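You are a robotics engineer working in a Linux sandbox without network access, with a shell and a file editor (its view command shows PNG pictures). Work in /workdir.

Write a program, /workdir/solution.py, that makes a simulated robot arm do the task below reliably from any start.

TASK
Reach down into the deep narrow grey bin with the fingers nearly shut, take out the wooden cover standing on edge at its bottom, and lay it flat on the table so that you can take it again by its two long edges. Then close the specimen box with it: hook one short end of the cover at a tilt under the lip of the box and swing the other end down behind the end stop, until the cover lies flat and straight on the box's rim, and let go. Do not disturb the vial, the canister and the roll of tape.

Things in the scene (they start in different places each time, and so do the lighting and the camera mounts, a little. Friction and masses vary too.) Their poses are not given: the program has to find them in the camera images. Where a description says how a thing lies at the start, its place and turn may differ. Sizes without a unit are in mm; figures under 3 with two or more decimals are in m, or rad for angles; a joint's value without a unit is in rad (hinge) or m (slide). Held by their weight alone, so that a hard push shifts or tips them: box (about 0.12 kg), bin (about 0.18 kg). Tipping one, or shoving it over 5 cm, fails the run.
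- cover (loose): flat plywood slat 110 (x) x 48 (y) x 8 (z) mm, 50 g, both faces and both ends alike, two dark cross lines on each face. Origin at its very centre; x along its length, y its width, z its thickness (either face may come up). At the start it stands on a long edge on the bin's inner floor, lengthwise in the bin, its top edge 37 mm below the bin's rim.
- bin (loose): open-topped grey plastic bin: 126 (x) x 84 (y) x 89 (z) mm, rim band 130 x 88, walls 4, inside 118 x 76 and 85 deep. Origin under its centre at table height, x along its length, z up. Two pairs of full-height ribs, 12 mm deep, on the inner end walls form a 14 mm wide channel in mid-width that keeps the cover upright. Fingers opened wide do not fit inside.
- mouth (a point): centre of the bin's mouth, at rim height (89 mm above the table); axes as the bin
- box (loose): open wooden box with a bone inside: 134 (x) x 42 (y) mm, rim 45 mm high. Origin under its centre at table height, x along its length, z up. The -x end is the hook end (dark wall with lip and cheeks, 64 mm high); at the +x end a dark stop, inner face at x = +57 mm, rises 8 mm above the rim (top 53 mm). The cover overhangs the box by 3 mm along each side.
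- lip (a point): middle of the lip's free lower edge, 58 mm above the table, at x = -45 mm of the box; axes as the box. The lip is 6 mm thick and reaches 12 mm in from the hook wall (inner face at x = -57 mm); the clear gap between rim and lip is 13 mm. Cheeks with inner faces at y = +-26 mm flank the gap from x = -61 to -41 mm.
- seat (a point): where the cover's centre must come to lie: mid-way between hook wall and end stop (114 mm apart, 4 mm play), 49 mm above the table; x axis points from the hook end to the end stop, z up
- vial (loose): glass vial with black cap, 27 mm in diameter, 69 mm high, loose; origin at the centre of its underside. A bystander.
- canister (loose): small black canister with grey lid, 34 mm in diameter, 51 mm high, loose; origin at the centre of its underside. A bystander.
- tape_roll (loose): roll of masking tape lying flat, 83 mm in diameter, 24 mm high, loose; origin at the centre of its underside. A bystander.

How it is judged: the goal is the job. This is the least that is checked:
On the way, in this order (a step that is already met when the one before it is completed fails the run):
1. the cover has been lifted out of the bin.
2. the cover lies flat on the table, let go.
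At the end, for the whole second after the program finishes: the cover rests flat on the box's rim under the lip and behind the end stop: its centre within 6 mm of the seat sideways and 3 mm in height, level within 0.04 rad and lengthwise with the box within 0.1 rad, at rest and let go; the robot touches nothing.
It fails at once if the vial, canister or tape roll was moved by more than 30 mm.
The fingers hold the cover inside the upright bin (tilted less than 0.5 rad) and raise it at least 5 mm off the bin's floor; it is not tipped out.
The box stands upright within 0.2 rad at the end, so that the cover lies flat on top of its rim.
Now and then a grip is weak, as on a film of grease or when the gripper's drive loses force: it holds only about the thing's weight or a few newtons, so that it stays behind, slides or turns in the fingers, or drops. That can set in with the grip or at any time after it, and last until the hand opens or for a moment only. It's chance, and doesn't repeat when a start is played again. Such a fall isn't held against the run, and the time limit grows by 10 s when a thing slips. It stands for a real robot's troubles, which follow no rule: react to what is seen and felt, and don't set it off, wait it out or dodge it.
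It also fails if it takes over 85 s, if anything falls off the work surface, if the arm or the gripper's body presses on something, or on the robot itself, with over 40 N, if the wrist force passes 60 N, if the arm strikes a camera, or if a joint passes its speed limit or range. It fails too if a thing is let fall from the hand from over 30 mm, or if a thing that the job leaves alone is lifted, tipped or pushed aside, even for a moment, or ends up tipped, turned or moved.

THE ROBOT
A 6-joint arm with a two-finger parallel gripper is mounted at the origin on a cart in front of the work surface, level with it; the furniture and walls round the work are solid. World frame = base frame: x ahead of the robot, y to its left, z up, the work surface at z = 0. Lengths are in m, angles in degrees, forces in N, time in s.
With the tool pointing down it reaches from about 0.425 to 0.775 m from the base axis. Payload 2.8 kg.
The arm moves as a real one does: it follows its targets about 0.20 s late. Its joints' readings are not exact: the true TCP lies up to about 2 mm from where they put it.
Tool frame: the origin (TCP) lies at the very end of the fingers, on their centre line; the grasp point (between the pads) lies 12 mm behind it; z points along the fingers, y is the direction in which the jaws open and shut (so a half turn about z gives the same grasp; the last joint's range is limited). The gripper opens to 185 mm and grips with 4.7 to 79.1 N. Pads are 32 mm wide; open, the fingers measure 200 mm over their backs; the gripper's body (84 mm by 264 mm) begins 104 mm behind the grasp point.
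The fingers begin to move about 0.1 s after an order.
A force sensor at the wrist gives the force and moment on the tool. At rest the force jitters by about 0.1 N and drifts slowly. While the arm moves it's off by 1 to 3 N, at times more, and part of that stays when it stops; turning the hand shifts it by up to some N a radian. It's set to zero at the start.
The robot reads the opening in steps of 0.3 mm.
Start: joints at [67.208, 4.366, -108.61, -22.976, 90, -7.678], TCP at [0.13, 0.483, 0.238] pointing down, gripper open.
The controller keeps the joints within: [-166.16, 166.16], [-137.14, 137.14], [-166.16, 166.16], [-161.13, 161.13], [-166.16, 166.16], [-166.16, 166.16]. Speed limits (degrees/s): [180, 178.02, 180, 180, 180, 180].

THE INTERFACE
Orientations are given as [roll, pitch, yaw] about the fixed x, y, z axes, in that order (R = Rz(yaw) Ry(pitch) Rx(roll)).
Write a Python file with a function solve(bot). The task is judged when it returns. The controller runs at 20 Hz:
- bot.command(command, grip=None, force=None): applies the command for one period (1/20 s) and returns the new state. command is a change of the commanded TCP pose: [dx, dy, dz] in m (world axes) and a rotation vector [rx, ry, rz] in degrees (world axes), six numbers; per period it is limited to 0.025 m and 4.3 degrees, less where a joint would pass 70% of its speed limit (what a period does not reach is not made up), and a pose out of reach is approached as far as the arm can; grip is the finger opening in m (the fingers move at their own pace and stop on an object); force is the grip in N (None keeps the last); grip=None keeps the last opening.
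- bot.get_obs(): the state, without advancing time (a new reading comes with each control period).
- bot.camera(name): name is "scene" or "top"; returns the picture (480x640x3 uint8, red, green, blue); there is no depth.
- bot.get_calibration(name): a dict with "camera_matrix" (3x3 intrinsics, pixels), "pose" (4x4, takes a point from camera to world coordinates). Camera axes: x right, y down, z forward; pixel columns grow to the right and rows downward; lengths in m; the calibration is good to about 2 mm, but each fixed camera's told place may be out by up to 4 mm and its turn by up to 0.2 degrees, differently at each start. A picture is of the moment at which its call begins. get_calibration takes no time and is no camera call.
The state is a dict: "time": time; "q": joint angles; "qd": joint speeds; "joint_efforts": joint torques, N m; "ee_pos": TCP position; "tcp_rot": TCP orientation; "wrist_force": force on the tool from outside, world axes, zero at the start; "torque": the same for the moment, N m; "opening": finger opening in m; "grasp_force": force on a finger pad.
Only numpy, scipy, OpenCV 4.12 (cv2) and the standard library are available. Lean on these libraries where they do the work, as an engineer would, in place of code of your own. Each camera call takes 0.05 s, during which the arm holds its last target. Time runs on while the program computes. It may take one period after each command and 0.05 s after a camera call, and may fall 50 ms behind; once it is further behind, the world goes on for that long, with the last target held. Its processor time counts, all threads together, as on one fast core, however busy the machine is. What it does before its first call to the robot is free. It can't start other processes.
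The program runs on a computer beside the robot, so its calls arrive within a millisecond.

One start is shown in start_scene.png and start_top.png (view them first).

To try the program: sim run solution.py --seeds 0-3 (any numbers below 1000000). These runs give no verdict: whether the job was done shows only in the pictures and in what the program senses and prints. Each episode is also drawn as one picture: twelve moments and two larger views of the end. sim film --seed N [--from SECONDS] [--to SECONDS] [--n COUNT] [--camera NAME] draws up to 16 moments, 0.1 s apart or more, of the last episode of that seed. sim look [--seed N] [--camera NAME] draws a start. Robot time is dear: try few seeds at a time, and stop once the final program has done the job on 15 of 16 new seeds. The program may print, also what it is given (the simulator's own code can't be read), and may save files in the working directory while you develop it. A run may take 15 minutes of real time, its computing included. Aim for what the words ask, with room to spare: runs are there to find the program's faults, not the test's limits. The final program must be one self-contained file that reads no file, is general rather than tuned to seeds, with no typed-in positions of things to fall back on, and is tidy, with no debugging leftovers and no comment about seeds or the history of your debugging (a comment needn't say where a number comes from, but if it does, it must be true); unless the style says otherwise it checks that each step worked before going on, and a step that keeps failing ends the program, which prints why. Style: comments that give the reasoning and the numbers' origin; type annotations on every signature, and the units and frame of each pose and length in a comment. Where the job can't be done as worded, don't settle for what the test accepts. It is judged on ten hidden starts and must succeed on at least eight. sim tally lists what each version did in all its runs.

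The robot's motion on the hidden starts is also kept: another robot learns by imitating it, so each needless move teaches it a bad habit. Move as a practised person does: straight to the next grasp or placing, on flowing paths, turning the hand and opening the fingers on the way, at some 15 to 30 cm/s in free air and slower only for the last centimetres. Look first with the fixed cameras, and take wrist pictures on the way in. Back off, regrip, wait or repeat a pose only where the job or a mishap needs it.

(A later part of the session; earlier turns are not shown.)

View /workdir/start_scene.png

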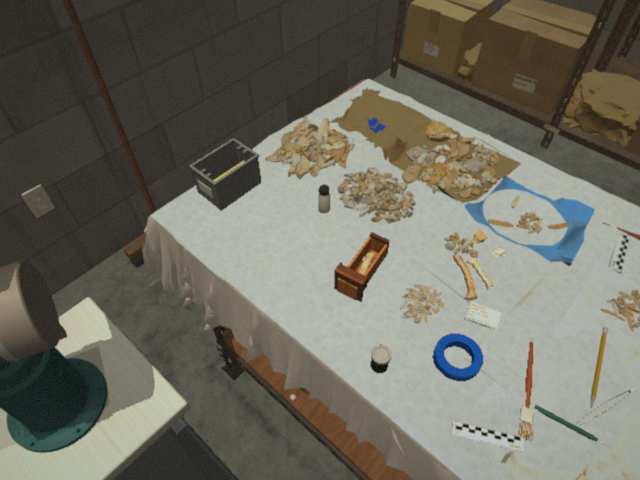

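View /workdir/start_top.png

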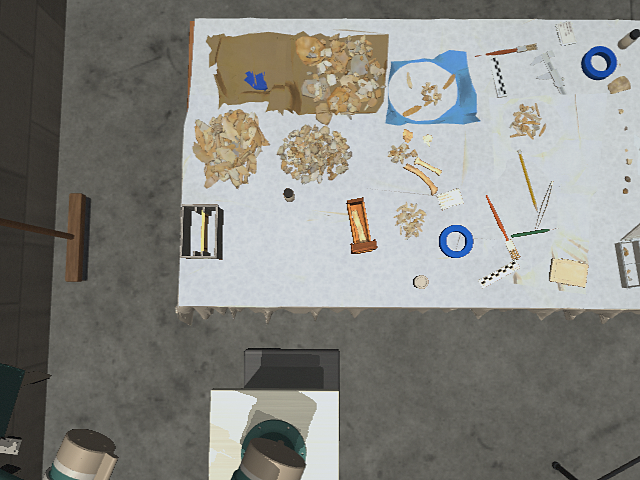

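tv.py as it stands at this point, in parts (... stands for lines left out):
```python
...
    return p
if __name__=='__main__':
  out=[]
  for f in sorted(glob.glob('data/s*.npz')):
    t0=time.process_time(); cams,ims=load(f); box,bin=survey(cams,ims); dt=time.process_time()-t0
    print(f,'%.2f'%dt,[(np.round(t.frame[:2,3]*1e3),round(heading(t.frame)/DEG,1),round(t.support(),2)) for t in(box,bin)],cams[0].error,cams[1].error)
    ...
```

```bash
cd /workdir; cat > solution.py <<'E'
"""Take the cover out of the bin, lay it flat, take it by its long edges and hook it onto the box.

The cover has only 2 mm to spare on each side in the box, while a camera's told pose may be out by several
times that. So block models are fitted to outlines in both fixed cameras with the cameras' errors among the
unknowns. The held cover, whose pose the arm knows, pins those errors down right beside the box.

Poses are 4x4 matrices in m, in the world (base) frame unless a comment names another. Angles are in rad.
Sizes of the things are those of the task description unless a comment says otherwise.
"""
from __future__ import annotations

from dataclasses import dataclass, field
from functools import cached_property
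from itertools import product
from typing import Any, Iterator, NamedTuple, Optional, Sequence

import cv2
import numpy as np
from scipy.ndimage import convolve1d, uniform_filter1d
from scipy.optimize import least_squares
from scipy.spatial.transform import Rotation

Array = np.ndarray
MM = 1e-3
DEG = np.pi / 180
cv2.setNumThreads(1)  # the processor time of all threads is charged to the robot's clock


class Failure(Exception):
    """The job cannot go on; the message says why."""


class Mishap(Exception):
    """A step did not work, but another look and another try may mend it."""


class Slip(Mishap):
    """The cover is no longer between the fingers."""


# ---------------------------------------------------------------- geometry

def pose(x: float = 0, y: float = 0, z: float = 0, roll: float = 0, pitch: float = 0, yaw: float = 0) -> Array:
    """A pose from a shift (m) and fixed-axis angles (rad), both in the parent frame."""
    result = np.eye(4)
    result[:3, :3] = Rotation.from_euler("xyz", [roll, pitch, yaw]).as_matrix()
    result[:3, 3] = x, y, z
    return result


def apply(frame: Array, points: Array) -> Array:
    """Points (m) given in `frame`, expressed in its parent frame."""
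    return points @ frame[:3, :3].T + frame[:3, 3]


def relative(frame: Array, other: Array) -> Array:
    """The pose `other` expressed in `frame`; both are given in the same parent frame."""
    return np.linalg.solve(frame, other)


def heading(frame: Array) -> float:
    """Direction (rad) of a frame's x axis about its parent's z axis."""
    return float(np.arctan2(frame[1, 0], frame[0, 0]))


def at_height(frame: Array, height: float) -> Array:
    """The pose moved straight up or down to `height` (m, world)."""
    return pose(z=height - frame[2, 3]) @ frame


def face_up(cover: Array, along: Array) -> Array:
    """Of the cover's four look-alike poses (world), the one with z upwards and x nearest the vector `along`."""
    x, z = np.copysign(1, cover[:3, 0] @ along), np.copysign(1, cover[2, 2])
    return cover @ np.diag([x, x * z, z, 1])


class Shape:
    """A rigid thing made of blocks, each (x0, x1, y0, y1, z0, z1) in mm in the thing's own frame."""

    def __init__(self, blocks: Sequence[Sequence[float]], tint: float = 0) -> None:
        self.blocks = np.array(blocks, float).reshape(-1, 3, 2) * MM  # m, own frame
        self.tint = tint  # a wood's blue/red ratio, relative to the cloth's; 0 for grey things

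    @cached_property
    def edges(self) -> tuple[Array, Array, Array]:
        """Points on the blocks' edges (m, own frame), with each one's tangent and outward direction."""
        points, tangents, outward = [], [], []
        for block, axis, (i, j) in product(self.blocks, range(3), product((0, 1), repeat=2)):
            across = [(axis + 1) % 3, (axis + 2) % 3]
            # One point every 3 mm (just over a pixel), clear of the corners, which the cameras blur.
            first, last = block[axis] + [2 * MM, -2 * MM]
            line = np.zeros((3, max(round((last - first) / (3 * MM)), 0) + 1, 3))
            line[0][:, axis] = np.linspace(first, last, line.shape[1])
            line[0][:, across] = block[across, [i, j]]
            line[1][:, axis] = 1
            line[2][:, across] = 2 * i - 1, 2 * j - 1
            for collected, part in zip((points, tangents, outward), line):
                collected.append(part)
        return np.vstack(points), np.vstack(tangents), np.vstack(outward)

    def hit(self, frame: Array, eye: Array, targets: Array) -> Array:
        """How far along each ray from `eye` to `targets` (m, world) it meets the shape at `frame` (world):
        1 is at the target, inf is a miss."""
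        inverse = np.linalg.inv(frame)
        start = apply(inverse, eye)
        rays = (apply(inverse, targets) - start).T + 1e-12
        low, high = ((self.blocks[..., k] - start)[..., None] / rays for k in (0, 1))
        enter, leave = np.minimum(low, high).max(axis=1), np.maximum(low, high).min(axis=1)
        return np.where(enter < leave, enter, np.inf).min(axis=0)

    def gap(self, frame: Array, points: Array) -> float:
        """Least distance (m; negative inside) of points (m, world) from the faces of the shape at `frame`."""
        local = apply(np.linalg.inv(frame), points)[:, None]
        return float(np.maximum(self.blocks[..., 0] - local, local - self.blocks[..., 1]).max(axis=2).min())


# The tints, the outer sizes of hook wall, cheeks and stop, and the depth of the bin's band are from pictures.
COVER = Shape([(-55, 55, -24, 24, -4, 4)], tint=0.58)
BOX = Shape([(-67, 67, -21, 21, 0, 45), (-65, -57, -30, 30, 0, 64), (-57, -45, -30, 30, 58, 64),
             (-61, -41, 26, 31, 36, 64), (-61, -41, -31, -26, 36, 64), (57, 65, -21, 21, 45, 53)], tint=0.4)
BIN = Shape([(-63, 63, -42, 42, 0, 89), (-65, 65, -44, 44, 83, 89)])  # solid: only its outline is used
BIN_WALLS = Shape([(-65, 65, 38, 44, 0, 89), (-65, 65, -44, -38, 0, 89), (59, 65, -44, 44, 0, 89),
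                   (-65, -59, -44, 44, 0, 89), (-63, 63, -42, 42, 0, 4)]
                  + [(x, x + 12, y, y + 3, 0, 89) for x in (-59, 47) for y in (-10, 7)])
COVER_CORNERS = np.array(list(product(*COVER.blocks[0])))  # m, cover frame
DOWN = pose(roll=np.pi)  # the tool pointing straight down, jaws opening along y

Placed = tuple[Shape, Array]  # a shape and its pose (world)


def hand_shape(opening: float) -> Shape:
    """Fingers (at `opening`, m), body, camera bracket and wrist in the tool frame, as pictures show them."""
    half = opening / 2 / MM
    return Shape([(-16, 16, half, half + 8, -135, 0), (-16, 16, -half - 8, -half, -135, 0),
                  (-27, 27, -132, 132, -225, -132), (-58, -27, -16, 16, -165, -116), (-40, 40, -40, 40, -330, -225)])


# ---------------------------------------------------------------- fitting outlines

CLOTH_HEIGHT = 4 * MM  # world; in pictures the cloth hides about this much of whatever stands on the table


class Camera:
    """A fixed camera, its first picture, and an estimate of how far its told pose is out."""

    # Standard deviations of that error (m, rad; camera frame): even spreads of 4 mm and 0.2 degrees.
    SPREAD = np.array([4 * MM] * 3 + [0.2 * DEG] * 3) / np.sqrt(3)

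    def __init__(self, bot: Any, name: str, bleed: float) -> None:
        calibration = bot.get_calibration(name)
        self.bot, self.name = bot, name
        self.bleed = bleed  # pixels by which the bright cloth eats into a dark outline
        self.matrix = np.array(calibration["camera_matrix"], float)
        self.to_world = np.array(calibration["pose"], float)
        self.from_world = np.linalg.inv(self.to_world)
        self.eye = self.to_world[:3, 3]  # m, world
        self.error = np.zeros(6)  # in units of SPREAD
        picture = bot.camera(name)
        # The cloth is the brightest large thing within reach; dividing by its colour takes out the lighting.
        colours = rectify(self, picture, 0).reshape(-1, 3)[::5].astype(np.float32)
        brightness = colours.min(axis=1)
        low, high = np.percentile(brightness, [60, 85])
        self.white = np.median(colours[(brightness >= low) & (brightness <= high)], axis=0)
        self.first = picture / self.white

    def look(self) -> Array:
        """A new picture in which the cloth is (1, 1, 1)."""
        return self.bot.camera(self.name) / self.white

    def project(self, points: Array) -> Array:
        """Pixels (column, row) of points (m, world)."""
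        x, y, z, a, b, c = self.error * self.SPREAD
        correction = np.array([[1, -c, b, x], [c, 1, -a, y], [-b, a, 1, z]])
        image = apply(self.matrix @ correction @ self.from_world, points)
        return image[..., :2] / image[..., 2:]

    def unproject(self, pixels: Array, height: float) -> Array:
        """The points (m, world) at `height` (m) that are seen at pixels (column, row)."""
        corners = np.array([(x, y, height) for x in (0.3, 0.8) for y in (-0.3, 0.3)])
        to_plane = cv2.findHomography(self.project(corners), corners[:, :2])[0]
        flat = cv2.perspectiveTransform(np.array(pixels, float).reshape(-1, 1, 2), to_plane)[:, 0]
        return np.column_stack([flat, np.full(len(flat), height)])


Images = dict[Camera, Array]


def sample(image: Array, pixels: Array) -> Array:
    """Interpolated image values at a 2-D array of (column, row) positions."""
    return cv2.remap(image, pixels.astype(np.float32), None, cv2.INTER_LINEAR, borderMode=cv2.BORDER_REPLICATE)


@dataclass
class Outline:
    """Where a thing's outline was found in one picture."""

    camera: Camera
    points: Array  # m, the thing's frame
    normals: Array  # unit vectors in the picture, pointing out of the thing
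    found: Array  # pixels along the normals
    expected: int  # how many points should have been in view

    def misfit(self, frame: Array) -> Array:
        """Pixels by which the outline of the thing at `frame` (world) lies outside the one found."""
        return (self.camera.project(apply(frame, self.points)) * self.normals).sum(axis=1) - self.found


@dataclass
class Thing:
    """A shape, a guess at its pose, how far that may be out, and what the cameras saw of it."""

    shape: Shape
    guess: Array  # pose, world
    spread: Array  # standard deviations in its own frame: x, y, z (m), roll, pitch, yaw (rad)
    shift: Array = field(default_factory=lambda: np.zeros(6))  # from the guess, in units of spread
    outlines: list[Outline] = field(default_factory=list)

    @property
    def frame(self) -> Array:
        """The best estimate of the pose (world)."""
        shift = self.shift * self.spread
        step = np.eye(4)
        step[:3, :3], step[:3, 3] = cv2.Rodrigues(shift[3:])[0], shift[:3]
        return self.guess @ step

    def support(self) -> float:
        """The share of the outline due to be in view (20 points at least) that was found within 0.7 pixels."""
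        agreeing = sum((np.abs(o.misfit(self.frame)) < 0.7).sum() for o in self.outlines)
        return float(agreeing / max(sum(o.expected for o in self.outlines), 20))


def spread(x: float, y: float, z: float, roll: float, pitch: float, yaw: float) -> Array:
    """Standard deviations in m and rad from figures in mm and degrees (the thing's own frame)."""
    return np.array([x * MM, y * MM, z * MM, roll * DEG, pitch * DEG, yaw * DEG])


ON_TABLE = spread(10, 10, 0, 0, 0, 10)  # the table fixes height, roll and pitch
ANYHOW = spread(8, 8, 8, 15, 15, 10)
# Held by its long edges, the cover is centred and squared by the pads, and is as level and as high in the
# hand as when it lay on the table; the small spreads are for the arm's own errors. A slip frees z and pitch.
GRIPPED = spread(8, 0.3, 0.4, 0.3, 0.3, 0.3)
SLIPPED = spread(8, 0.3, 4, 0.3, 8, 0.3)


def silhouette(thing: Thing, camera: Camera, screens: Sequence[Placed]) -> tuple[Array, Array]:
    """The points (m, world) of the thing's outline that `screens` leave in view, and its normals in the picture."""
    shape, frame = thing.shape, thing.frame
    points = apply(frame, shape.edges[0])
    tangents, outward = (vectors @ frame[:3, :3].T for vectors in shape.edges[1:])
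    rays = points - camera.eye
    side = np.cross(rays, tangents)
    side *= np.sign((side * outward).sum(axis=1))[:, None] / np.linalg.norm(side, axis=1, keepdims=True)
    # Where the cloth cuts a thing off, the line is only of use from steeply above, as the cloth is uneven.
    steep = np.hypot(rays[:, 0], rays[:, 1]) < -0.3 * rays[:, 2]
    keep = np.flatnonzero((points[:, 2] > CLOTH_HEIGHT + 2 * MM) | steep)
    for offset in (0.2 * MM, 4 * MM):  # an outline has free space just beside it and two pixels further out
        keep = keep[np.isinf(shape.hit(frame, camera.eye, points[keep] + offset * side[keep]))]
    for (screen, where), offset in product(screens, (-4 * MM, 4 * MM)):
        keep = keep[screen.hit(where, camera.eye, points[keep] + offset * side[keep]) > 1]
    points = points[keep]
    points[:, 2] = np.maximum(points[:, 2], CLOTH_HEIGHT)
    along, out = (camera.project(points + MM * v[keep]) - camera.project(points) for v in (tangents, side))
    normals = along[:, ::-1] * [1, -1] / np.linalg.norm(along, axis=1, keepdims=True)
    return points, normals * np.sign((out * normals).sum(axis=1))[:, None]


def trace(thing: Thing, camera: Camera, image: Array, screens: Sequence[Placed], reach: float,
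          moved: bool = False) -> Outline:
    """Look for the thing's outline within `reach` pixels of where it is expected.

    It is taken only against the cloth or, if the thing has `moved` since the camera's first picture, against
    any backdrop that this picture shows to be plain.
    """
    points, normals = silhouette(thing, camera, screens)
    if not len(points):
        return Outline(camera, points, normals, np.zeros(0), 0)
    pixels = camera.project(points)
    steps = np.arange(-reach - 2, reach + 2.1, 0.25)  # pixels outwards; index + 4 is one pixel further
    probes = pixels[:, None] + steps[:, None] * normals[:, None]
    # Blue minus tint * red is zero on the wood in light and shade alike, so only its outline makes a step.
    weights = np.array([-thing.shape.tint, 0, 1])
    colours = sample(image, probes)
    signal = convolve1d(colours @ weights, np.array([1, 2, 2, 2, 1]) / 8, axis=1)
    rise = np.roll(signal, -4, axis=1) - np.roll(signal, 4, axis=1)
    peaks = (rise >= np.roll(rise, 1, axis=1)) & (rise > np.roll(rise, -1, axis=1)) & (np.abs(steps) <= reach)
    best = (peaks * rise * np.exp(-0.5 * (steps / reach) ** 2))[:, 8:-8].argmax(axis=1) + 8
    rows = np.arange(len(points))
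    before, peak, after = (rise[rows, best + k] for k in (-2, 0, 2))
    vertex = np.clip(0.25 * (after - before) / np.maximum(2 * peak - before - after, 1e-6), -0.25, 0.25)
    inside, outside = colours[rows, best - 5], colours[rows, best + 8]
    good = peaks[rows, best] & (peak > 0.07)  # some five times the picture noise
    if thing.shape.tint:
        good &= inside[:, 0] - inside[:, 2] > 0.05
    if moved:
        backdrop = sample(camera.first, probes)
        near = backdrop[:, np.abs(steps) <= 2.5] @ weights
        due = (np.ptp(near, axis=1) < 0.08) & (near.mean(axis=1) > 0.08)
        good &= due & (np.abs(outside - backdrop[rows, best + 8]).max(axis=1) < 0.15)
    else:
        due = np.ones_like(good)
        good &= outside[:, 2] > 0.75
    found = (pixels * normals).sum(axis=1) + steps[best] + vertex + camera.bleed * (thing.shape is not COVER)
    return Outline(camera, apply(np.linalg.inv(thing.frame), points[good]), normals[good], found[good], due.sum())


def adjust(things: Sequence[Thing], cameras: Sequence[Camera] = ()) -> None:
    """Shift the things, and correct the given cameras, until they agree best with the outlines found."""
    slots = [(t.shift, np.flatnonzero(t.spread)) for t in things] + [(c.error, np.arange(6)) for c in cameras]
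    cuts = np.cumsum([len(free) for _, free in slots])[:-1]

    def residuals(values: Array) -> Array:
        for (target, free), part in zip(slots, np.split(values, cuts)):
            target[free] = part
        misfit = np.concatenate([o.misfit(t.frame) for t in things for o in t.outlines])
        # Beyond half a pixel a misfit counts less and less. The scaled unknowns are their own prior residuals.
        return np.concatenate([0.8 * np.arctan(misfit / 0.5) + 0.05 * misfit, values])

    start = np.concatenate([target[free] for target, free in slots])
    residuals(least_squares(residuals, start, ftol=1e-3, max_nfev=12).x)


def follow(thing: Thing, images: Images, screens: Sequence[Placed], reaches: Sequence[float],
           moved: bool = False) -> Thing:
    """Draw the thing's pose onto its outline in the images, searching ever more narrowly (`reaches`, pixels)."""
    for reach in reaches:
        thing.outlines = [trace(thing, camera, image, screens, reach, moved) for camera, image in images.items()]
        adjust([thing])
    return thing


# ---------------------------------------------------------------- finding things

GRID = 4 * MM  # cell size of the table maps
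# The maps cover the arm's reach ahead of it, plus half a bin (m, world): x down the rows, y along the columns.
GRID_X, GRID_Y = np.meshgrid(np.arange(0.30, 0.84, GRID), np.arange(-0.5, 0.5, GRID), indexing="ij")


def rectify(camera: Camera, image: Array, height: float) -> Array:
    """The image as a map of the level plane at `height` (m, world)."""
    return sample(image, camera.project(np.stack([GRID_X, GRID_Y, np.full_like(GRID_X, height)], axis=-1)))


def stencil(yaw: float, rectangles: Sequence[Sequence[float]]) -> Array:
    """A map patch that averages over rectangles (x0, x1, y0, y1 in mm; weight) in a frame turned by `yaw`."""
    x, y = np.mgrid[-22:23, -22:23] * GRID / MM
    u, v = x * np.cos(yaw) + y * np.sin(yaw), y * np.cos(yaw) - x * np.sin(yaw)
    patch = np.zeros(x.shape, np.float32)
    for x0, x1, y0, y1, weight in rectangles:
        inside = (u >= x0) & (u <= x1) & (v >= y0) & (v <= y1)
        patch += weight * inside / inside.sum()
    return patch


def best_match(layers: Sequence[tuple[Array, list]], yaws: Array) -> Array:
    """The pose on the table (world) at which the (map, stencil rectangles) layers together score highest."""
    scores = np.array([sum(cv2.filter2D(layer.astype(np.float32), -1, stencil(yaw, rectangles))
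                           for layer, rectangles in layers) for yaw in yaws])
    turn, *cell = np.unravel_index(scores.argmax(), scores.shape)
    return pose(GRID_X[tuple(cell)], GRID_Y[tuple(cell)], yaw=yaws[turn])


def is_cloth(image: Array) -> Array:
    """Mask of what is bright and colourless."""
    red, _, blue = np.moveaxis(image, -1, 0)
    return (np.minimum(red, blue) > 0.82) & (np.abs(red - blue) < 0.1)


def is_plywood(image: Array) -> Array:
    """Mask of what is yellowish; the box's woods are redder. Differences hold up in washed-out light."""
    red, green, blue = np.moveaxis(image, -1, 0)
    return (red - blue > 0.13) & (green - blue > 1.25 * (red - green)) & (green > 0.3)


def spot_box(top: Camera) -> Array:
    """Rough pose (world) of the box: a T of dark wood with cloth around it."""
    view = rectify(top, top.first, 55 * MM)
    wood = (view[..., 0] - view[..., 2] > 0.08) & (view[..., 2] < 0.6)
    body = [(-65, -45, -29, 29, 2), (-45, 55, -21, 21, 1), (55, 65, -21, 21, 1)]
    around = [(-35, 70, 27, 36, 1), (-35, 70, -36, -27, 1), (-80, -72, -29, 29, 0.5), (72, 80, -29, 29, 0.5)]
    return best_match([(wood, body), (is_cloth(view), around)], np.arange(-180, 180, 10) * DEG)


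def spot_bin(top: Camera) -> Array:
    """Rough pose (world) of the bin: a grey frame around the cover's top edge, with cloth beyond its ends."""
    rim = rectify(top, top.first, 89 * MM)
    grey = (rim[..., 2] < 0.8) & (np.abs(rim[..., 0] - rim[..., 2]) < 0.1)
    walls = [(-65, 65, 35, 44, 1), (-65, 65, -44, -35, 1), (56, 65, -44, 44, 1), (-65, -56, -44, 44, 1)]
    around = [(68, 80, -44, 44, 1), (-80, -68, -44, 44, 1)]
    edge = is_plywood(rectify(top, top.first, 52 * MM))
    return best_match([(grey, walls), (is_cloth(rim), around), (edge, [(-50, 50, -4, 4, 2)])],
                      np.arange(-90, 90, 7.5) * DEG)


class Sight:
    """What the two fixed cameras know of the table, and the ways of finding the cover on it."""

    def __init__(self, bot: Any) -> None:
        # The bleed figures are the mean misfits of the box's outline, whose size is known, in each camera.
        self.top, self.scene = self.cameras = Camera(bot, "top", 0.15), Camera(bot, "scene", 0.3)
        self.box = Thing(BOX, spot_box(self.top), ON_TABLE)
        self.bin = Thing(BIN, spot_bin(self.top), ON_TABLE)
        self.witnesses: list[Thing] = []  # sightings that tie the cameras to each other and to the arm
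        self.survey({camera: camera.first for camera in self.cameras}, 4)
        self.clutter = {camera: self.lookalikes(camera) for camera in self.cameras}
        # Bare table is what both cameras see as cloth, creases aside: the slanted view catches pale things
        # by their sides, and leaves out places where it could not see the cover.
        bare = [cv2.medianBlur(is_cloth(rectify(c, c.first, 0)).astype(np.uint8), 3) for c in self.cameras]
        self.room = GRID * cv2.distanceTransform(bare[0] & bare[1], cv2.DIST_L2, 5)  # m, a table map

    def look(self) -> Images:
        """A new picture from each camera."""
        return {camera: camera.look() for camera in self.cameras}

    def obstacles(self) -> list[Placed]:
        """The box and the bin."""
        return [(BOX, self.box.frame), (BIN_WALLS, self.bin.frame)]

    def survey(self, images: Images, reach: float) -> None:
        """Fit the box and the bin afresh, within `reach` pixels of where they were thought to be."""
        self.box, self.bin = (follow(Thing(t.shape, t.frame, ON_TABLE), {self.top: images[self.top]}, [], (reach, 3))
                              for t in (self.box, self.bin))
        for narrowed in (5, 2.5, 1.5):  # the two cameras' errors may add up to some 5 pixels
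            for thing, other in ((self.box, self.bin), (self.bin, self.box)):
                thing.outlines = [trace(thing, camera, image, [(other.shape, other.frame)], narrowed)
                                  for camera, image in images.items()]
            adjust([self.box, self.bin, *self.witnesses], self.cameras)
        for name, thing in (("box", self.box), ("bin", self.bin)):
            if thing.support() < 0.25:  # at the table's edge, half of the outline has no cloth behind it
                raise Failure(f"the {name} cannot be made out in the pictures")

    def calibrate(self, held: Thing) -> None:
        """Correct the cameras, and with them the box's pose, by a sighting of the cover in the hand."""
        self.witnesses.append(held)
        adjust([self.box, *self.witnesses], self.cameras)

    def lookalikes(self, camera: Camera) -> Array:
        """Mask of the plywood-coloured things (bones, paper) in the camera's first picture, outside the bin."""
        mask = cv2.dilate(is_plywood(camera.first).astype(np.uint8), np.ones((3, 3)))
        around_bin = camera.project(apply(self.bin.frame, BIN.edges[0])).round().astype(np.int32)
        return cv2.fillConvexPoly(mask, cv2.convexHull(around_bin), 0).astype(bool)

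    def cover_mask(self, camera: Camera, image: Array) -> Array:
        """Mask of plywood that is not unchanged clutter, with the cover's dark cross lines filled in."""
        unchanged = cv2.blur(cv2.absdiff(image, camera.first), (3, 3)).max(axis=2) < 0.08
        mask = (is_plywood(image) & ~(self.clutter[camera] & unchanged)).astype(np.uint8)
        return cv2.morphologyEx(cv2.morphologyEx(mask, cv2.MORPH_OPEN, np.ones((2, 2))), cv2.MORPH_CLOSE,
                                np.ones((3, 3)))

    @staticmethod
    def cut_out(masks: Images) -> Images:
        """Pictures of plain plywood on plain cloth, so that the cover can be traced against any backdrop."""
        plywood = np.float32([1, 0.85, COVER.tint])
        return {camera: np.where(mask[..., None], plywood, np.float32(1)) for camera, mask in masks.items()}

    def cover_near(self, guess: Array, screens: Sequence[Placed]) -> Thing:
        """The cover, at any tilt, in new pictures and close to the pose `guess` (world)."""
        masks = {camera: self.cover_mask(camera, image) for camera, image in self.look().items()}
        return follow(Thing(COVER, guess, ANYHOW), self.cut_out(masks), [*screens, *self.obstacles()], (4, 2, 1.5))

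    def cover_anywhere(self, images: Images) -> Array:
        """The pose (world) of the cover wherever and however it has come to lie."""
        masks = {camera: self.cover_mask(camera, image) for camera, image in images.items()}
        # Growing the mask joins the pieces into which a rib or a rim cuts the cover.
        count, labels = cv2.connectedComponents(cv2.dilate(masks[self.top], np.ones((5, 5))))
        blobs = [np.argwhere((labels == k) & (masks[self.top] > 0))[:, ::-1] for k in range(1, count)]
        blobs = [b for b in blobs if len(b) > 40  # an edge of the cover is about 140 pixels
                 and 0.35 < np.linalg.norm(self.top.unproject(b.mean(axis=0), 0)) < 0.8]
        fits = [fit for blob in sorted(blobs, key=len)[-2:] for fit in self.explain(blob, masks)]
        overlap, cover = max(fits, key=lambda fit: fit[0], default=(0, None))
        if overlap < 0.4:
            raise Failure("the cover is nowhere to be seen within reach")
        return cover

    def explain(self, blob: Array, masks: Images) -> list[tuple[float, Array]]:
        """Cover poses (world) that would show as the top camera's pixels `blob`, each with its overlap (0 to 1)."""
        views = []
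        for camera, mask in masks.items():
            # Every second pixel in a window wide enough for the cover at any height from table to bin rim.
            centre = camera.project(self.top.unproject(blob.mean(axis=0), 50 * MM))[0]
            window = (centre + np.mgrid[-50:51:2, -50:51:2].T).round()
            targets = camera.unproject(window, CLOTH_HEIGHT)
            depth = np.min([shape.hit(where, camera.eye, targets) for shape, where in self.obstacles()], axis=0)
            views.append((camera.eye, targets, np.minimum(depth, 1), sample(mask, window).ravel() > 0))

        def overlap(cover: Array) -> float:
            pairs = [(COVER.hit(cover, eye, targets) < depth, seen) for eye, targets, depth, seen in views]
            return sum((a & b).sum() for a, b in pairs) / max(sum((a | b).sum() for a, b in pairs), 1)

        guesses = []
        for height in np.arange(4, 110, 11) * MM:
            (x, y), sides, angle = cv2.minAreaRect(self.top.unproject(blob, height)[:, :2].astype(np.float32))
            yaw = (angle + 90 * (sides[1] > sides[0])) * DEG
            for roll, pitch in product((0, 45, 90, 135), (0, -25, 25)):
                guesses.append(pose(x, y, height, roll * DEG, pitch * DEG, yaw))
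        guesses = [g for g in guesses if apply(g, COVER_CORNERS)[:, 2].min() > -6 * MM]
        pictures = self.cut_out(masks)
        fitted = [follow(Thing(COVER, guess, ANYHOW), pictures, self.obstacles(), (5, 3, 1.5)).frame
                  for guess in sorted(guesses, key=overlap)[-5:]]
        return [(overlap(cover), cover) for cover in fitted]

    def free_place(self) -> Array:
        """A pose (world) for the cover lying on bare table, with room for the open fingers, on the way to the box."""
        ends = [thing.frame[:2, 3] for thing in (self.bin, self.box)]
        way = sum(np.hypot(GRID_X - x, GRID_Y - y) for x, y in ends)
        radius = np.hypot(GRID_X, GRID_Y)
        best_score, best = -np.inf, None
        for turn in (0, -15, 15, -30, 30):  # degrees from the box's heading, which saves turning later
            yaw = heading(self.box.frame) + turn * DEG
            footprint = stencil(yaw, [(-55, 55, -24, 24, 1), (-16, 16, -48, 48, 1)]) > 0
            room = cv2.erode(self.room, footprint.astype(np.uint8))
            # Room counts up to 35 mm; each millimetre of it is worth 8 mm of detour or 5 degrees of turn.
            score = np.minimum(room, 35 * MM) - way / 8 - abs(turn) / 5 * MM
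            score[(room < 10 * MM) | (radius < 0.45) | (radius > 0.72)] = -np.inf  # well within the arm's reach
            if score.max() > best_score:
                best_score = score.max()
                best = pose(GRID_X.flat[score.argmax()], GRID_Y.flat[score.argmax()], 4 * MM, yaw=yaw)
        if best is None:
            raise Failure("there is no bare table to lay the cover on")
        return best

    def is_bare(self, points: Array) -> bool:
        """Whether all the points (m, world) are over table that was bare at the start."""
        cells = (points[None, :, 1::-1] - [GRID_Y[0, 0], GRID_X[0, 0]]) / GRID
        return bool(sample(self.room, cells).min() > 0)


# ---------------------------------------------------------------- moving

PERIOD = 0.05  # s
FAST, BRISK, SLOW, CREEP = 0.28, 0.16, 0.07, 0.035  # m/s
TURN_LEVER = 0.2  # m: a turn takes as long as moving a point this far out (80 degrees/s when FAST)
BUMP = 15.0  # N; well over the 6 N by which the reading wanders on a long move, well under the 40 N limit


class Leg(NamedTuple):
    """A straight stretch of a path."""

    to: Array  # TCP pose, world
    speed: float  # m/s
    opening: Optional[float] = None  # m, to be reached by the end of the leg


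class Arm:
    """Smooth, guarded motion of the TCP."""

    def __init__(self, bot: Any) -> None:
        self.bot = bot
        self.state = bot.get_obs()
        self.goal = self.tcp  # pose, world: where the path has got to
        self.sent = self.tcp  # pose, world: the controller's target, which is the goal plus the trim
        self.due = self.goal[:3, 3].copy()  # m, world: where the lagging arm should be by now
        self.trim = np.zeros(3)  # m, world
        self.opening = float(self.state["opening"])  # m, as ordered
        self.force = 20.0  # N, as ordered
        self.held_width: Optional[float] = None  # m; set while the cover is meant to be in the fingers

    @property
    def tcp(self) -> Array:
        """The TCP's pose (world) as the joints report it."""
        return pose(*self.state["ee_pos"], *np.multiply(self.state["tcp_rot"], DEG))

    def step(self, goal: Array) -> None:
        """Head for the TCP pose `goal` (world) for one period."""
        # Joint friction leaves the arm 1 to 2 mm off a slow path; the trim integrates that error away.
        if np.linalg.norm(self.goal[:3, 3] - self.due) < 12 * MM:
            error = np.clip(self.due - self.state["ee_pos"], -1.5 * MM, 1.5 * MM)
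            self.trim = np.clip(self.trim + 0.15 * error, -3 * MM, 3 * MM)
        else:
            self.trim *= 0.8
        target = pose(*self.trim) @ goal
        turn = Rotation.from_matrix(target[:3, :3] @ self.sent[:3, :3].T).as_rotvec(degrees=True)
        before = self.state["time"]
        self.state = self.bot.command([*(target[:3, 3] - self.sent[:3, 3]), *turn], self.opening, self.force)
        # As measured, the arm closes about 30% of the way to its previous target in each period.
        self.due += (self.goal[:3, 3] - self.due) * (1 - 0.7 ** ((self.state["time"] - before) / PERIOD))
        self.goal, self.sent = goal, target
        if self.held_width is not None and self.state["opening"] < self.held_width - 4 * MM:
            self.held_width = None
            raise Slip("the cover slipped out of the fingers")

    def wait(self, seconds: float) -> None:
        """Hold the goal while the arm catches up."""
        for _ in range(round(seconds / PERIOD)):
            self.step(self.goal)

    def halt(self) -> None:
        """Take the goal back to where the arm is, which also takes the load off whatever it has met."""
        here = self.tcp
        legs = int(np.linalg.norm(here[:3, 3] - self.goal[:3, 3]) / (20 * MM)) + 1  # within a period's limit
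        self.trim[:] = 0
        for row in np.linspace(self.pack(self.goal), self.pack(here), legs + 1)[1:]:
            self.step(self.unpack(row))

    @staticmethod
    def pack(frame: Array) -> Array:
        """A TCP pose (world) as position (m) and rotation vector (rad) from pointing down."""
        return np.r_[frame[:3, 3], Rotation.from_matrix((frame @ DOWN)[:3, :3]).as_rotvec()]

    @staticmethod
    def unpack(row: Array) -> Array:
        """The inverse of `pack`."""
        frame = pose(*row[:3])
        frame[:3, :3] = Rotation.from_rotvec(row[3:6]).as_matrix()
        return frame @ DOWN

    def path(self, legs: Sequence[Leg]) -> Array:
        """One row (packed pose, opening in m) for each period of a path that flows through the legs."""
        knots, times = [np.r_[self.pack(self.goal), self.opening]], [0.0]
        for leg in legs:
            knots.append(np.r_[self.pack(leg.to), knots[-1][6] if leg.opening is None else leg.opening])
            change = knots[-1] - knots[-2]
            length = max(np.linalg.norm(change[:3]), TURN_LEVER * np.linalg.norm(change[3:6]))
            times.append(times[-1] + length / leg.speed + 1e-6)
        clock = np.arange(-3, times[-1] / PERIOD + 4) * PERIOD
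        rows = np.column_stack([np.interp(clock, times, column) for column in np.transpose(knots)])
        # Averaging over 0.35 s eases the start and the stop and rounds each corner in step with its speed.
        return uniform_filter1d(uniform_filter1d(rows, 5, axis=0, mode="nearest"), 3, axis=0, mode="nearest")[1:]

    def move(self, legs: Sequence[Leg], settle: float = 0, touch_below: float = -np.inf) -> None:
        """Follow the legs, then hold for `settle` s. Once the TCP is lower than `touch_below` (m, world),
        a light push from below ends the move; a hard push from anywhere is a mishap."""
        rows = self.path(legs)
        unloaded = np.array(self.state["wrist_force"])
        for row in [*rows, *[rows[-1]] * round(settle / PERIOD)]:
            self.opening = float(row[6])
            self.step(self.unpack(row))
            load = self.state["wrist_force"] - unloaded
            if self.state["ee_pos"][2] < touch_below and load[2] > 5:  # N; moving, it reads up to 3 N off
                self.halt()
                return
            if np.linalg.norm(load) > BUMP:
                self.halt()
                raise Mishap("the hand met something")

    def grip(self, width: float, force: float) -> None:
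        """Close on something `width` (m) across with `force` (N), and check that it is there."""
        self.opening, self.force = 0.0, force
        for _ in range(30):
            previous = self.state["opening"]
            self.step(self.goal)
            if self.state["opening"] < MM or (self.state["grasp_force"] > 1 and previous - self.state["opening"] < MM):
                break
        if abs(self.state["opening"] - width) > 4 * MM:
            self.release(self.state["opening"] + 12 * MM)
            raise Mishap("the fingers did not close squarely on the cover")
        self.held_width = width

    def release(self, opening: float) -> None:
        """Open the fingers to `opening` (m) and wait until they are nearly there."""
        self.held_width, self.opening = None, opening
        for _ in range(20):
            self.step(self.goal)
            if self.state["opening"] > opening - 8 * MM:
                break

    def hand(self) -> Placed:
        """The hand as it is now."""
        return hand_shape(self.state["opening"]), self.tcp


# ---------------------------------------------------------------- the job

# TCP heights (m, world) for crossing the table. A cover held by its faces may slide until it hangs 48 mm
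# below the fingertips and must still clear the bin (89 mm); the rest allows for the rounded corners.
HIGH = 0.165
LOW = 0.105  # with the cover held flat: over the vial (69 mm) and the box (64 mm)
LEAN = 20 * DEG  # twice what topples the cover from its edge; the hand's body stays above vial and box
HOOK_TILT = 10 * DEG  # the far end clears the stop from 4.2 degrees; the near end still has 2 mm under the lip
EDGE_OPENING = 76 * MM  # 14 mm to spare beside each long edge
MAX_MISHAPS = 4


class Grasp(NamedTuple):
    """A way of taking the cover."""

    kind: str  # by its "faces", long "edges" or "ends"
    tcp: Array  # pose, world
    opening: float  # m, on the way in
    width: float  # m, when shut on the cover


def grasps(cover: Array) -> Iterator[Grasp]:
    """Ways of taking the cover at the pose `cover` (world), the more useful first."""
    # With the tool's x axis pointing away from the base, the last joint stays near the middle of its range.
    cover = face_up(cover, cover[:3, 3] * [1, 1, 0])
    x, y, z = cover[:3, 3]
    level = pose(x, y, z, yaw=heading(cover))
    offsets = np.array([0, 15, -15]) * MM  # along the cover
    if cover[2, 2] > np.cos(40 * DEG):
        # Fingertips 2 mm short of the underside: the TCP's own error is up to 2 mm, and the table is there.
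        for opening, offset in product((EDGE_OPENING, 58 * MM), offsets):
            yield Grasp("edges", cover @ pose(offset, 0, -2 * MM) @ DOWN, opening, 48 * MM)
    else:
        # 6 mm past the middle, so that it has far to slide; 9 mm to spare on each side, more if it leans.
        for spare, offset in product((18 * MM, 8 * MM), offsets):
            opening = 8 * MM + spare + 48 * MM * cover[2, 2]
            yield Grasp("faces", level @ pose(offset, 0, -6 * MM) @ DOWN, opening, 8 * MM)
    # The last resort, for a cover so close to something that no finger fits beside it.
    if abs(cover[2, 0]) < np.sin(15 * DEG):
        turn = np.copysign(np.pi / 2, -relative(pose(yaw=np.arctan2(y, x)), level)[1, 0])
        for offset in np.array([0, 8, -8, 14, -14]) * MM:
            yield Grasp("ends", level @ pose(0, offset, -2 * MM, yaw=turn) @ DOWN, 130 * MM, 110 * MM)


def hooked(lead: float, rise: float, tilt: float) -> Array:
    """The cover's pose (box frame) with the lower edge of its leading end at x = `lead` mm, `rise` mm above
    the rim, and its other end raised by `tilt` (rad)."""
    return pose(lead * MM, 0, (45 + rise) * MM, pitch=-tilt) @ pose(55 * MM, 0, 4 * MM)


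HOVER = hooked(-10, 22, HOOK_TILT)  # far end well out over the cloth, where the top camera sees it sharply
ENTRY = hooked(-32, 1.5, HOOK_TILT)  # short of the cheeks; low in the gap, as brushing the rim does no harm
INSERTED = hooked(-54.4, 1, HOOK_TILT)  # upper corner 1.2 mm from the hook wall
SEATED = hooked(-55.6, 0.2, 0)  # of the 4 mm play, most is left at the stop, where the cover could catch


class Job:
    """The steps of the task, and what is known of the cover between them."""

    def __init__(self, bot: Any) -> None:
        self.sight = Sight(bot)
        self.place = self.sight.free_place()  # pose, world
        self.arm = Arm(bot)
        # Pose (world) where the cover last rested; at first on edge on the bin's 4 mm floor.
        self.cover = self.sight.bin.frame @ pose(z=28 * MM, roll=np.pi / 2)
        self.in_hand = np.eye(4)  # the cover's pose in the tool frame, while it is held
        self.grasp: Optional[Grasp] = None
        self.laid = False  # whether the cover has lain flat on the table

    def run(self) -> None:
        """Work until the cover is seen seated, taking stock after each mishap."""
        mishaps: list[Mishap] = []
        trouble: Optional[Mishap] = None
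        while len(mishaps) <= MAX_MISHAPS:
            try:
                if trouble is not None:
                    self.recover(trouble)
                    trouble = None
                if self.laid and self.is_seated(self.cover):
                    return
                self.take()
                if self.laid and self.grasp.kind == "edges":
                    self.close_box()
                else:
                    self.lay_flat()
            except Mishap as mishap:
                print(f"{self.arm.state['time']:.1f} s: {mishap}")
                trouble = mishap
                mishaps.append(mishap)
        raise Failure(f"{len(mishaps)} mishaps, the last being that {trouble}")

    def is_flat_on_table(self, cover: Array) -> bool:
        """Whether the pose (world) is that of a cover lying on the table, as far as the cameras can tell."""
        return cover[2, 3] < 9 * MM and abs(cover[2, 2]) > np.cos(10 * DEG)

    def is_seated(self, cover: Array) -> bool:
        """Whether the pose (world) is that of a seated cover. One caught on the stop is 4 mm and 4 degrees off."""
        box = self.sight.box.frame
        local = relative(box @ pose(z=49 * MM), face_up(cover, box[:3, 0]))
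        return bool(np.all(np.abs(local[:3, 3]) < [5 * MM, 5 * MM, 3 * MM])
                    and np.all(np.abs(local[1:3, 0]) < [4 * DEG, 2.3 * DEG]))

    def holding(self, cover: Array) -> Array:
        """The TCP pose (world) that brings the held cover to the pose `cover` (world) or its look-alike."""
        now = self.arm.goal @ self.in_hand
        tcp = cover @ np.linalg.inv(self.in_hand)
        if tcp[:2, 0] @ tcp[:2, 3] < -0.5 * np.linalg.norm(tcp[:2, 3]):  # it would wind the last joint too far
            self.in_hand = relative(self.arm.goal, now @ pose(yaw=np.pi))
            tcp = cover @ np.linalg.inv(self.in_hand)
        return tcp

    def across(self, start: Array, end: Array, opening: Optional[float] = None) -> list[Leg]:
        """Legs between two TCP poses (world), bowed outwards where a straight line would pass near the base."""
        legs = []
        for row in np.linspace(Arm.pack(start), Arm.pack(end), 7)[1:]:
            nearest = min(0.43, np.linalg.norm(start[:2, 3]), np.linalg.norm(end[:2, 3]))  # m; reach is from 0.425
            row[:2] *= max(1, nearest / np.linalg.norm(row[:2]))
            legs.append(Leg(Arm.unpack(row), FAST))
        if opening is not None:
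            openings = np.linspace(self.arm.opening, opening, len(legs) + 1)[1:]
            legs = [leg._replace(opening=value) for leg, value in zip(legs, openings)]
        return legs

    def choose_grasp(self) -> Grasp:
        """The first grasp with room for the hand, or else the one that comes closest to having it."""
        def merit(grasp: Grasp) -> float:
            points = apply(grasp.tcp, hand_shape(grasp.opening).edges[0])
            gap = min(shape.gap(where, points) for shape, where in self.sight.obstacles())
            if points[:, 2].min() < MM:
                return -1.0
            # Low fingers off the bare table may come down on a bystander, so such a grasp is second best.
            low = points[points[:, 2] < 15 * MM]
            return min(gap, 2 * MM) - 1.5 * MM * (len(low) > 0 and not self.sight.is_bare(low))

        best_merit, best = 0.0, None
        for grasp in grasps(self.cover):
            value = merit(grasp)
            if value > best_merit:
                best_merit, best = value, grasp
            if value >= 2 * MM:
                break
        if best is None or not 0.38 < np.linalg.norm(best.tcp[:2, 3]) < 0.78:
            raise Failure("the cover lies where the fingers cannot get at it")
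        return best

    def take(self) -> None:
        """Go to the cover and grip it."""
        arm, grasp = self.arm, self.choose_grasp()
        self.grasp = grasp
        near = grasp.tcp @ pose(z=-12 * MM)
        if np.linalg.norm(arm.goal[:2, 3] - grasp.tcp[:2, 3]) < 20 * MM:  # already over it
            legs = [Leg(at_height(near, max(near[2, 3], arm.goal[2, 3] - 10 * MM)), SLOW, grasp.opening)]
        else:
            above = at_height(near, max(HIGH - 20 * MM, near[2, 3] + 30 * MM))
            legs = self.across(arm.goal, above, grasp.opening)
        arm.move([*legs, Leg(near, BRISK), Leg(grasp.tcp, SLOW)], settle=0.1, touch_below=6 * MM)
        # The strip of an edge needs a firmer grip than the faces do to keep the cover from turning.
        arm.grip(grasp.width, 20 if grasp.kind == "faces" else 35)
        tcp = arm.tcp
        self.in_hand = relative(tcp, face_up(self.cover, tcp[:3, 0]))
        if grasp.kind == "faces":  # the pads have stood it upright between them
            self.in_hand = pose(self.in_hand[0, 3], 0, self.in_hand[2, 3], roll=np.pi / 2)
        elif grasp.kind == "edges":  # the pads have centred and squared it
            pitch = np.arcsin(self.in_hand[2, 0])
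            self.in_hand = pose(self.in_hand[0, 3], 0, self.in_hand[2, 3], pitch=-pitch) @ DOWN

    def lift(self, height: float) -> list[Leg]:
        """Legs that take the held cover up to the TCP `height` (m, world), out from under the lip if need be."""
        box, start, legs = self.sight.box.frame, self.arm.goal, []
        cover = face_up(start @ self.in_hand, box[:3, 0])
        lead = apply(relative(box, cover), np.array([-55 * MM, 0, 0]))  # m, box frame
        if np.all(np.abs(lead - [-50 * MM, 0, 50 * MM]) < [12 * MM, 15 * MM, 8 * MM]):
            for step in (hooked(lead[0] / MM + 1, 1, HOOK_TILT), ENTRY):
                legs.append(Leg(box @ step @ relative(cover, start), CREEP))
            start = legs[-1].to
        height = max(height, start[2, 3] + 30 * MM)
        return [*legs, Leg(at_height(start, start[2, 3] + 8 * MM), SLOW), Leg(at_height(start, height), BRISK)]

    def lay_flat(self) -> None:
        """Carry the cover to the free place, let it down, and see that it lies flat."""
        arm, kind = self.arm, self.grasp.kind
        place = face_up(self.place, self.place[:3, 3] * [1, 1, 0])
        over = at_height(place @ DOWN, 30 * MM)  # open fingers astride the lying cover, clear of it
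        if kind == "faces":
            # The hand is too wide to turn the cover flat, so it stands it on its edge, leaning away from the
            # bin, and lets it sink after the opening finger.
            side = -np.sign(relative(place, self.sight.bin.frame)[1, 3])
            down = place @ pose(y=-side * 22 * MM, roll=-side * LEAN) @ DOWN
        elif kind == "edges":
            down = self.holding(place)
        else:
            down = pose(*place[:3, 3], yaw=heading(place) + heading(DOWN @ self.in_hand) * -1) @ DOWN
        lowest = apply(down @ self.in_hand, COVER_CORNERS)[:, 2].min()
        down = at_height(down, max(down[2, 3] - lowest, 2 * MM))
        legs = self.lift(HIGH)
        legs += self.across(legs[-1].to, at_height(down, 0.13))
        # Slow from where a cover that has slid in the fingers would meet the table.
        arm.move([*legs, Leg(at_height(down, down[2, 3] + 25 * MM), BRISK), Leg(down, SLOW)],
                 settle=0.15, touch_below=down[2, 3] + 45 * MM)
        if kind == "faces":
            arm.held_width = None
            arm.move([Leg(arm.goal @ pose(z=-MM), 0.005, 22 * MM), Leg(over, 0.09, EDGE_OPENING)], settle=0.25)
        else:
            arm.release(self.grasp.width + 24 * MM)
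            arm.move([Leg(at_height(arm.goal, 55 * MM), BRISK), Leg(at_height(over, 55 * MM), FAST)], settle=0.25)
        self.see_lying(place)

    def see_lying(self, guess: Array) -> None:
        """Check that the cover lies flat on the table near the pose `guess` (world), and note exactly where."""
        screens = [self.arm.hand(), *self.sight.obstacles()]
        cover = follow(Thing(COVER, guess, ON_TABLE), self.sight.look(), screens, (6, 3, 1.5), moved=True)
        if cover.support() < 0.5:
            raise Mishap("the cover is not lying flat where it should be")
        self.cover, self.laid = cover.frame, True

    def see_in_hand(self, may_have_slipped: bool) -> None:
        """Measure where the cover sits in the hand, and correct cameras and box by the same pictures."""
        self.arm.wait(PERIOD)
        tcp, screens, images = self.arm.tcp, [self.arm.hand(), *self.sight.obstacles()], self.sight.look()
        guess = tcp @ self.in_hand
        # First a free fit, since the cameras' errors may still be several pixels.
        cover = follow(Thing(COVER, guess, SLIPPED + spread(0, 3, 0, 0, 0, 0)), images, screens, (6, 3, 1.5), True)
        if cover.support() < 0.5:
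            raise Mishap("the cover is not where it should be in the hand")
        change = np.abs(cover.shift * cover.spread)
        slipped = may_have_slipped and (change[2] > 2 * MM or change[4] > 1.5 * DEG)
        cover = Thing(COVER, guess, SLIPPED if slipped else GRIPPED, outlines=cover.outlines)
        self.sight.calibrate(cover)
        self.in_hand = relative(tcp, cover.frame)

    def close_box(self) -> None:
        """Carry the cover to the box, hook it in, swing it down, let go, and see where it lies."""
        arm, sight = self.arm, self.sight
        if self.is_flat_on_table(self.cover):
            self.see_in_hand(may_have_slipped=False)
        hover = self.holding(sight.box.frame @ HOVER)
        bin_in_way = BIN.gap(sight.bin.frame, np.linspace(arm.goal[:3, 3], hover[:3, 3], 20)) < 75 * MM
        legs = self.lift(HIGH if bin_in_way else LOW)
        legs += self.across(legs[-1].to, at_height(hover, max(legs[-1].to[2, 3], LOW)))
        arm.move([*legs, Leg(hover, BRISK)], settle=0.3)
        self.see_in_hand(may_have_slipped=True)
        # Beyond these the pads have too little of the edge, or the fingers come too near the cheeks.
        if abs(self.in_hand[2, 0]) > np.sin(12 * DEG) or abs(self.in_hand[0, 3]) > 20 * MM:
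            raise Mishap("the cover has shifted too far in the fingers")
        box = sight.box.frame
        arm.move([Leg(self.holding(box @ ENTRY), SLOW), Leg(self.holding(box @ INSERTED), CREEP),
                  Leg(self.holding(box @ SEATED), CREEP * 1.3)], settle=0.2)
        arm.release(68 * MM)
        # Up, and back towards the base so that the top camera sees past the hand.
        up = at_height(arm.goal, LOW)
        back = -70 * MM * up[:2, 3] / np.linalg.norm(up[:2, 3])
        arm.move([Leg(up, BRISK), Leg(pose(*back, 40 * MM) @ up, FAST)], settle=0.15)
        cover = sight.cover_near(box @ SEATED, [arm.hand()])
        self.cover = cover.frame
        if cover.support() < 0.5 or not self.is_seated(self.cover):
            raise Mishap("the cover is not seen seated")

    def recover(self, mishap: Mishap) -> None:
        """End up with an empty hand and the cover's pose known."""
        arm, sight = self.arm, self.sight
        if arm.held_width is not None:
            self.lay_flat()
            return
        if isinstance(mishap, Slip) and np.linalg.norm(arm.tcp[:2, 3] - self.grasp.tcp[:2, 3]) < 8 * MM:
            # It stayed behind as the hand rose. If it never cleared the ribs they have kept it as it was.
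            in_channel = np.linalg.norm(self.cover[:2, 3] - sight.bin.frame[:2, 3]) < 8 * MM
            if self.grasp.kind == "faces" and in_channel and arm.tcp[2, 3] < 0.1:
                arm.move([Leg(at_height(self.grasp.tcp, 0.1), BRISK, self.grasp.opening)])
                return
            if self.is_flat_on_table(self.cover):
                arm.move([Leg(at_height(self.grasp.tcp, 40 * MM), BRISK, self.grasp.opening)], settle=0.3)
                self.see_lying(self.cover)
                return
        # Out of both cameras' way: 50 degrees round to the left, the side away from the scene camera.
        aside = pose(yaw=50 * DEG) @ pose(0.47, 0, 0.22) @ DOWN
        up = at_height(arm.goal, max(arm.goal[2, 3], HIGH))
        arm.move([Leg(up, BRISK), *self.across(up, aside)], settle=0.2)
        images = sight.look()
        sight.survey(images, 8)
        self.cover = sight.cover_anywhere(images)
        if self.is_flat_on_table(self.cover):
            guess = pose(*self.cover[:2, 3], 4 * MM, yaw=heading(self.cover))
            self.cover = follow(Thing(COVER, guess, ON_TABLE), images, sight.obstacles(), (2, 1.5), True).frame
            self.laid = True


def solve(bot: Any) -> None:
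    """Do the task, or print why it could not be done."""
    try:
        Job(bot).run()
        print("The cover is seated on the box.")
    except Failure as failure:
        print(f"Giving up: {failure}.")
E
cat > tv.py <<'E'
from solution import *
import glob,time
np.set_printoptions(suppress=True,linewidth=200,precision=2)
class Fake:
    def __init__(s,f): s.d=dict(np.load(f))
    def get_calibration(s,n): return dict(camera_matrix=s.d[n+'_K'],pose=s.d[n+'_T'])
    def camera(s,n): return s.d[n][0]
if __name__=='__main__':
  out=[]
  for f in sorted(glob.glob('data/s*.npz')):
    b=Fake(f); t0=time.process_time(); S=Sight(b); p=S.free_place(); dt=time.process_time()-t0
    print(f,'%.2f'%dt,[(np.round(t.frame[:2,3]*1e3),round(heading(t.frame)/DEG,1),round(t.support(),2)) for t in(S.box,S.bin)],p[:2,3]*1e3,round(heading(p)/DEG))
    im=(np.clip(rectify(S.top,S.top.first,0)*(.6+.4*(S.room>0))[...,None],0,1)*255).astype('u1')[...,::-1].copy()
    im=cv2.resize(im,None,fx=2.4,fy=2.4)
    q=apply(p,COVER_CORNERS); q=((q[:,1::-1]-[GRID_Y[0,0],GRID_X[0,0]])/GRID+.5)*2.4
    cv2.polylines(im,[cv2.convexHull(q.astype('i4'))],True,(0,0,255)); out.append(im[::-1,::-1])
  cv2.imwrite('m.png',np.vstack([np.hstack(out[i:i+3]) for i in range(0,12,3)]))
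E
python3 tv.py
```

View /workdir/m.png

```text
data/s000.npz 0.61 [(array([535., 117.]), -22.2, 0.96), (array([ 531., -213.]), 8.4, 0.9)] [512. -52.] -22
data/s001.npz 0.78 [(array([ 464., -148.]), 21.1, 0.9), (array([520., 198.]), -4.2, 0.49)] [488.   0.] 21
data/s002.npz 0.83 [(array([ 508., -155.]), 3.7, 0.95), (array([512., 122.]), -22.6, 0.78)] [508. -12.] 4
data/s003.npz 0.81 [(array([491., 149.]), -18.8, 0.9), (array([ 482., -215.]), -21.4, 0.89)] [488.  24.] -19
Traceback (most recent call last):
  File "/workdir/tv.py", line 11, in <module>
    b=Fake(f); t0=time.process_time(); S=Sight(b); p=S.free_place(); dt=time.process_time()-t0
                                         ~~~~~^^^
  File "/workdir/solution.py", line 403, in __init__
    self.survey({camera: camera.first for camera in self.cameras}, 4)
    ~~~~~~~~~~~^^^^^^^^^^^^^^^^^^^^^^^^^^^^^^^^^^^^^^^^^^^^^^^^^^^^^^
  File "/workdir/solution.py", line 429, in survey
    raise Failure(f"the {name} cannot be made out in the pictures")
solution.Failure: the bin cannot be made out in the pictures
```

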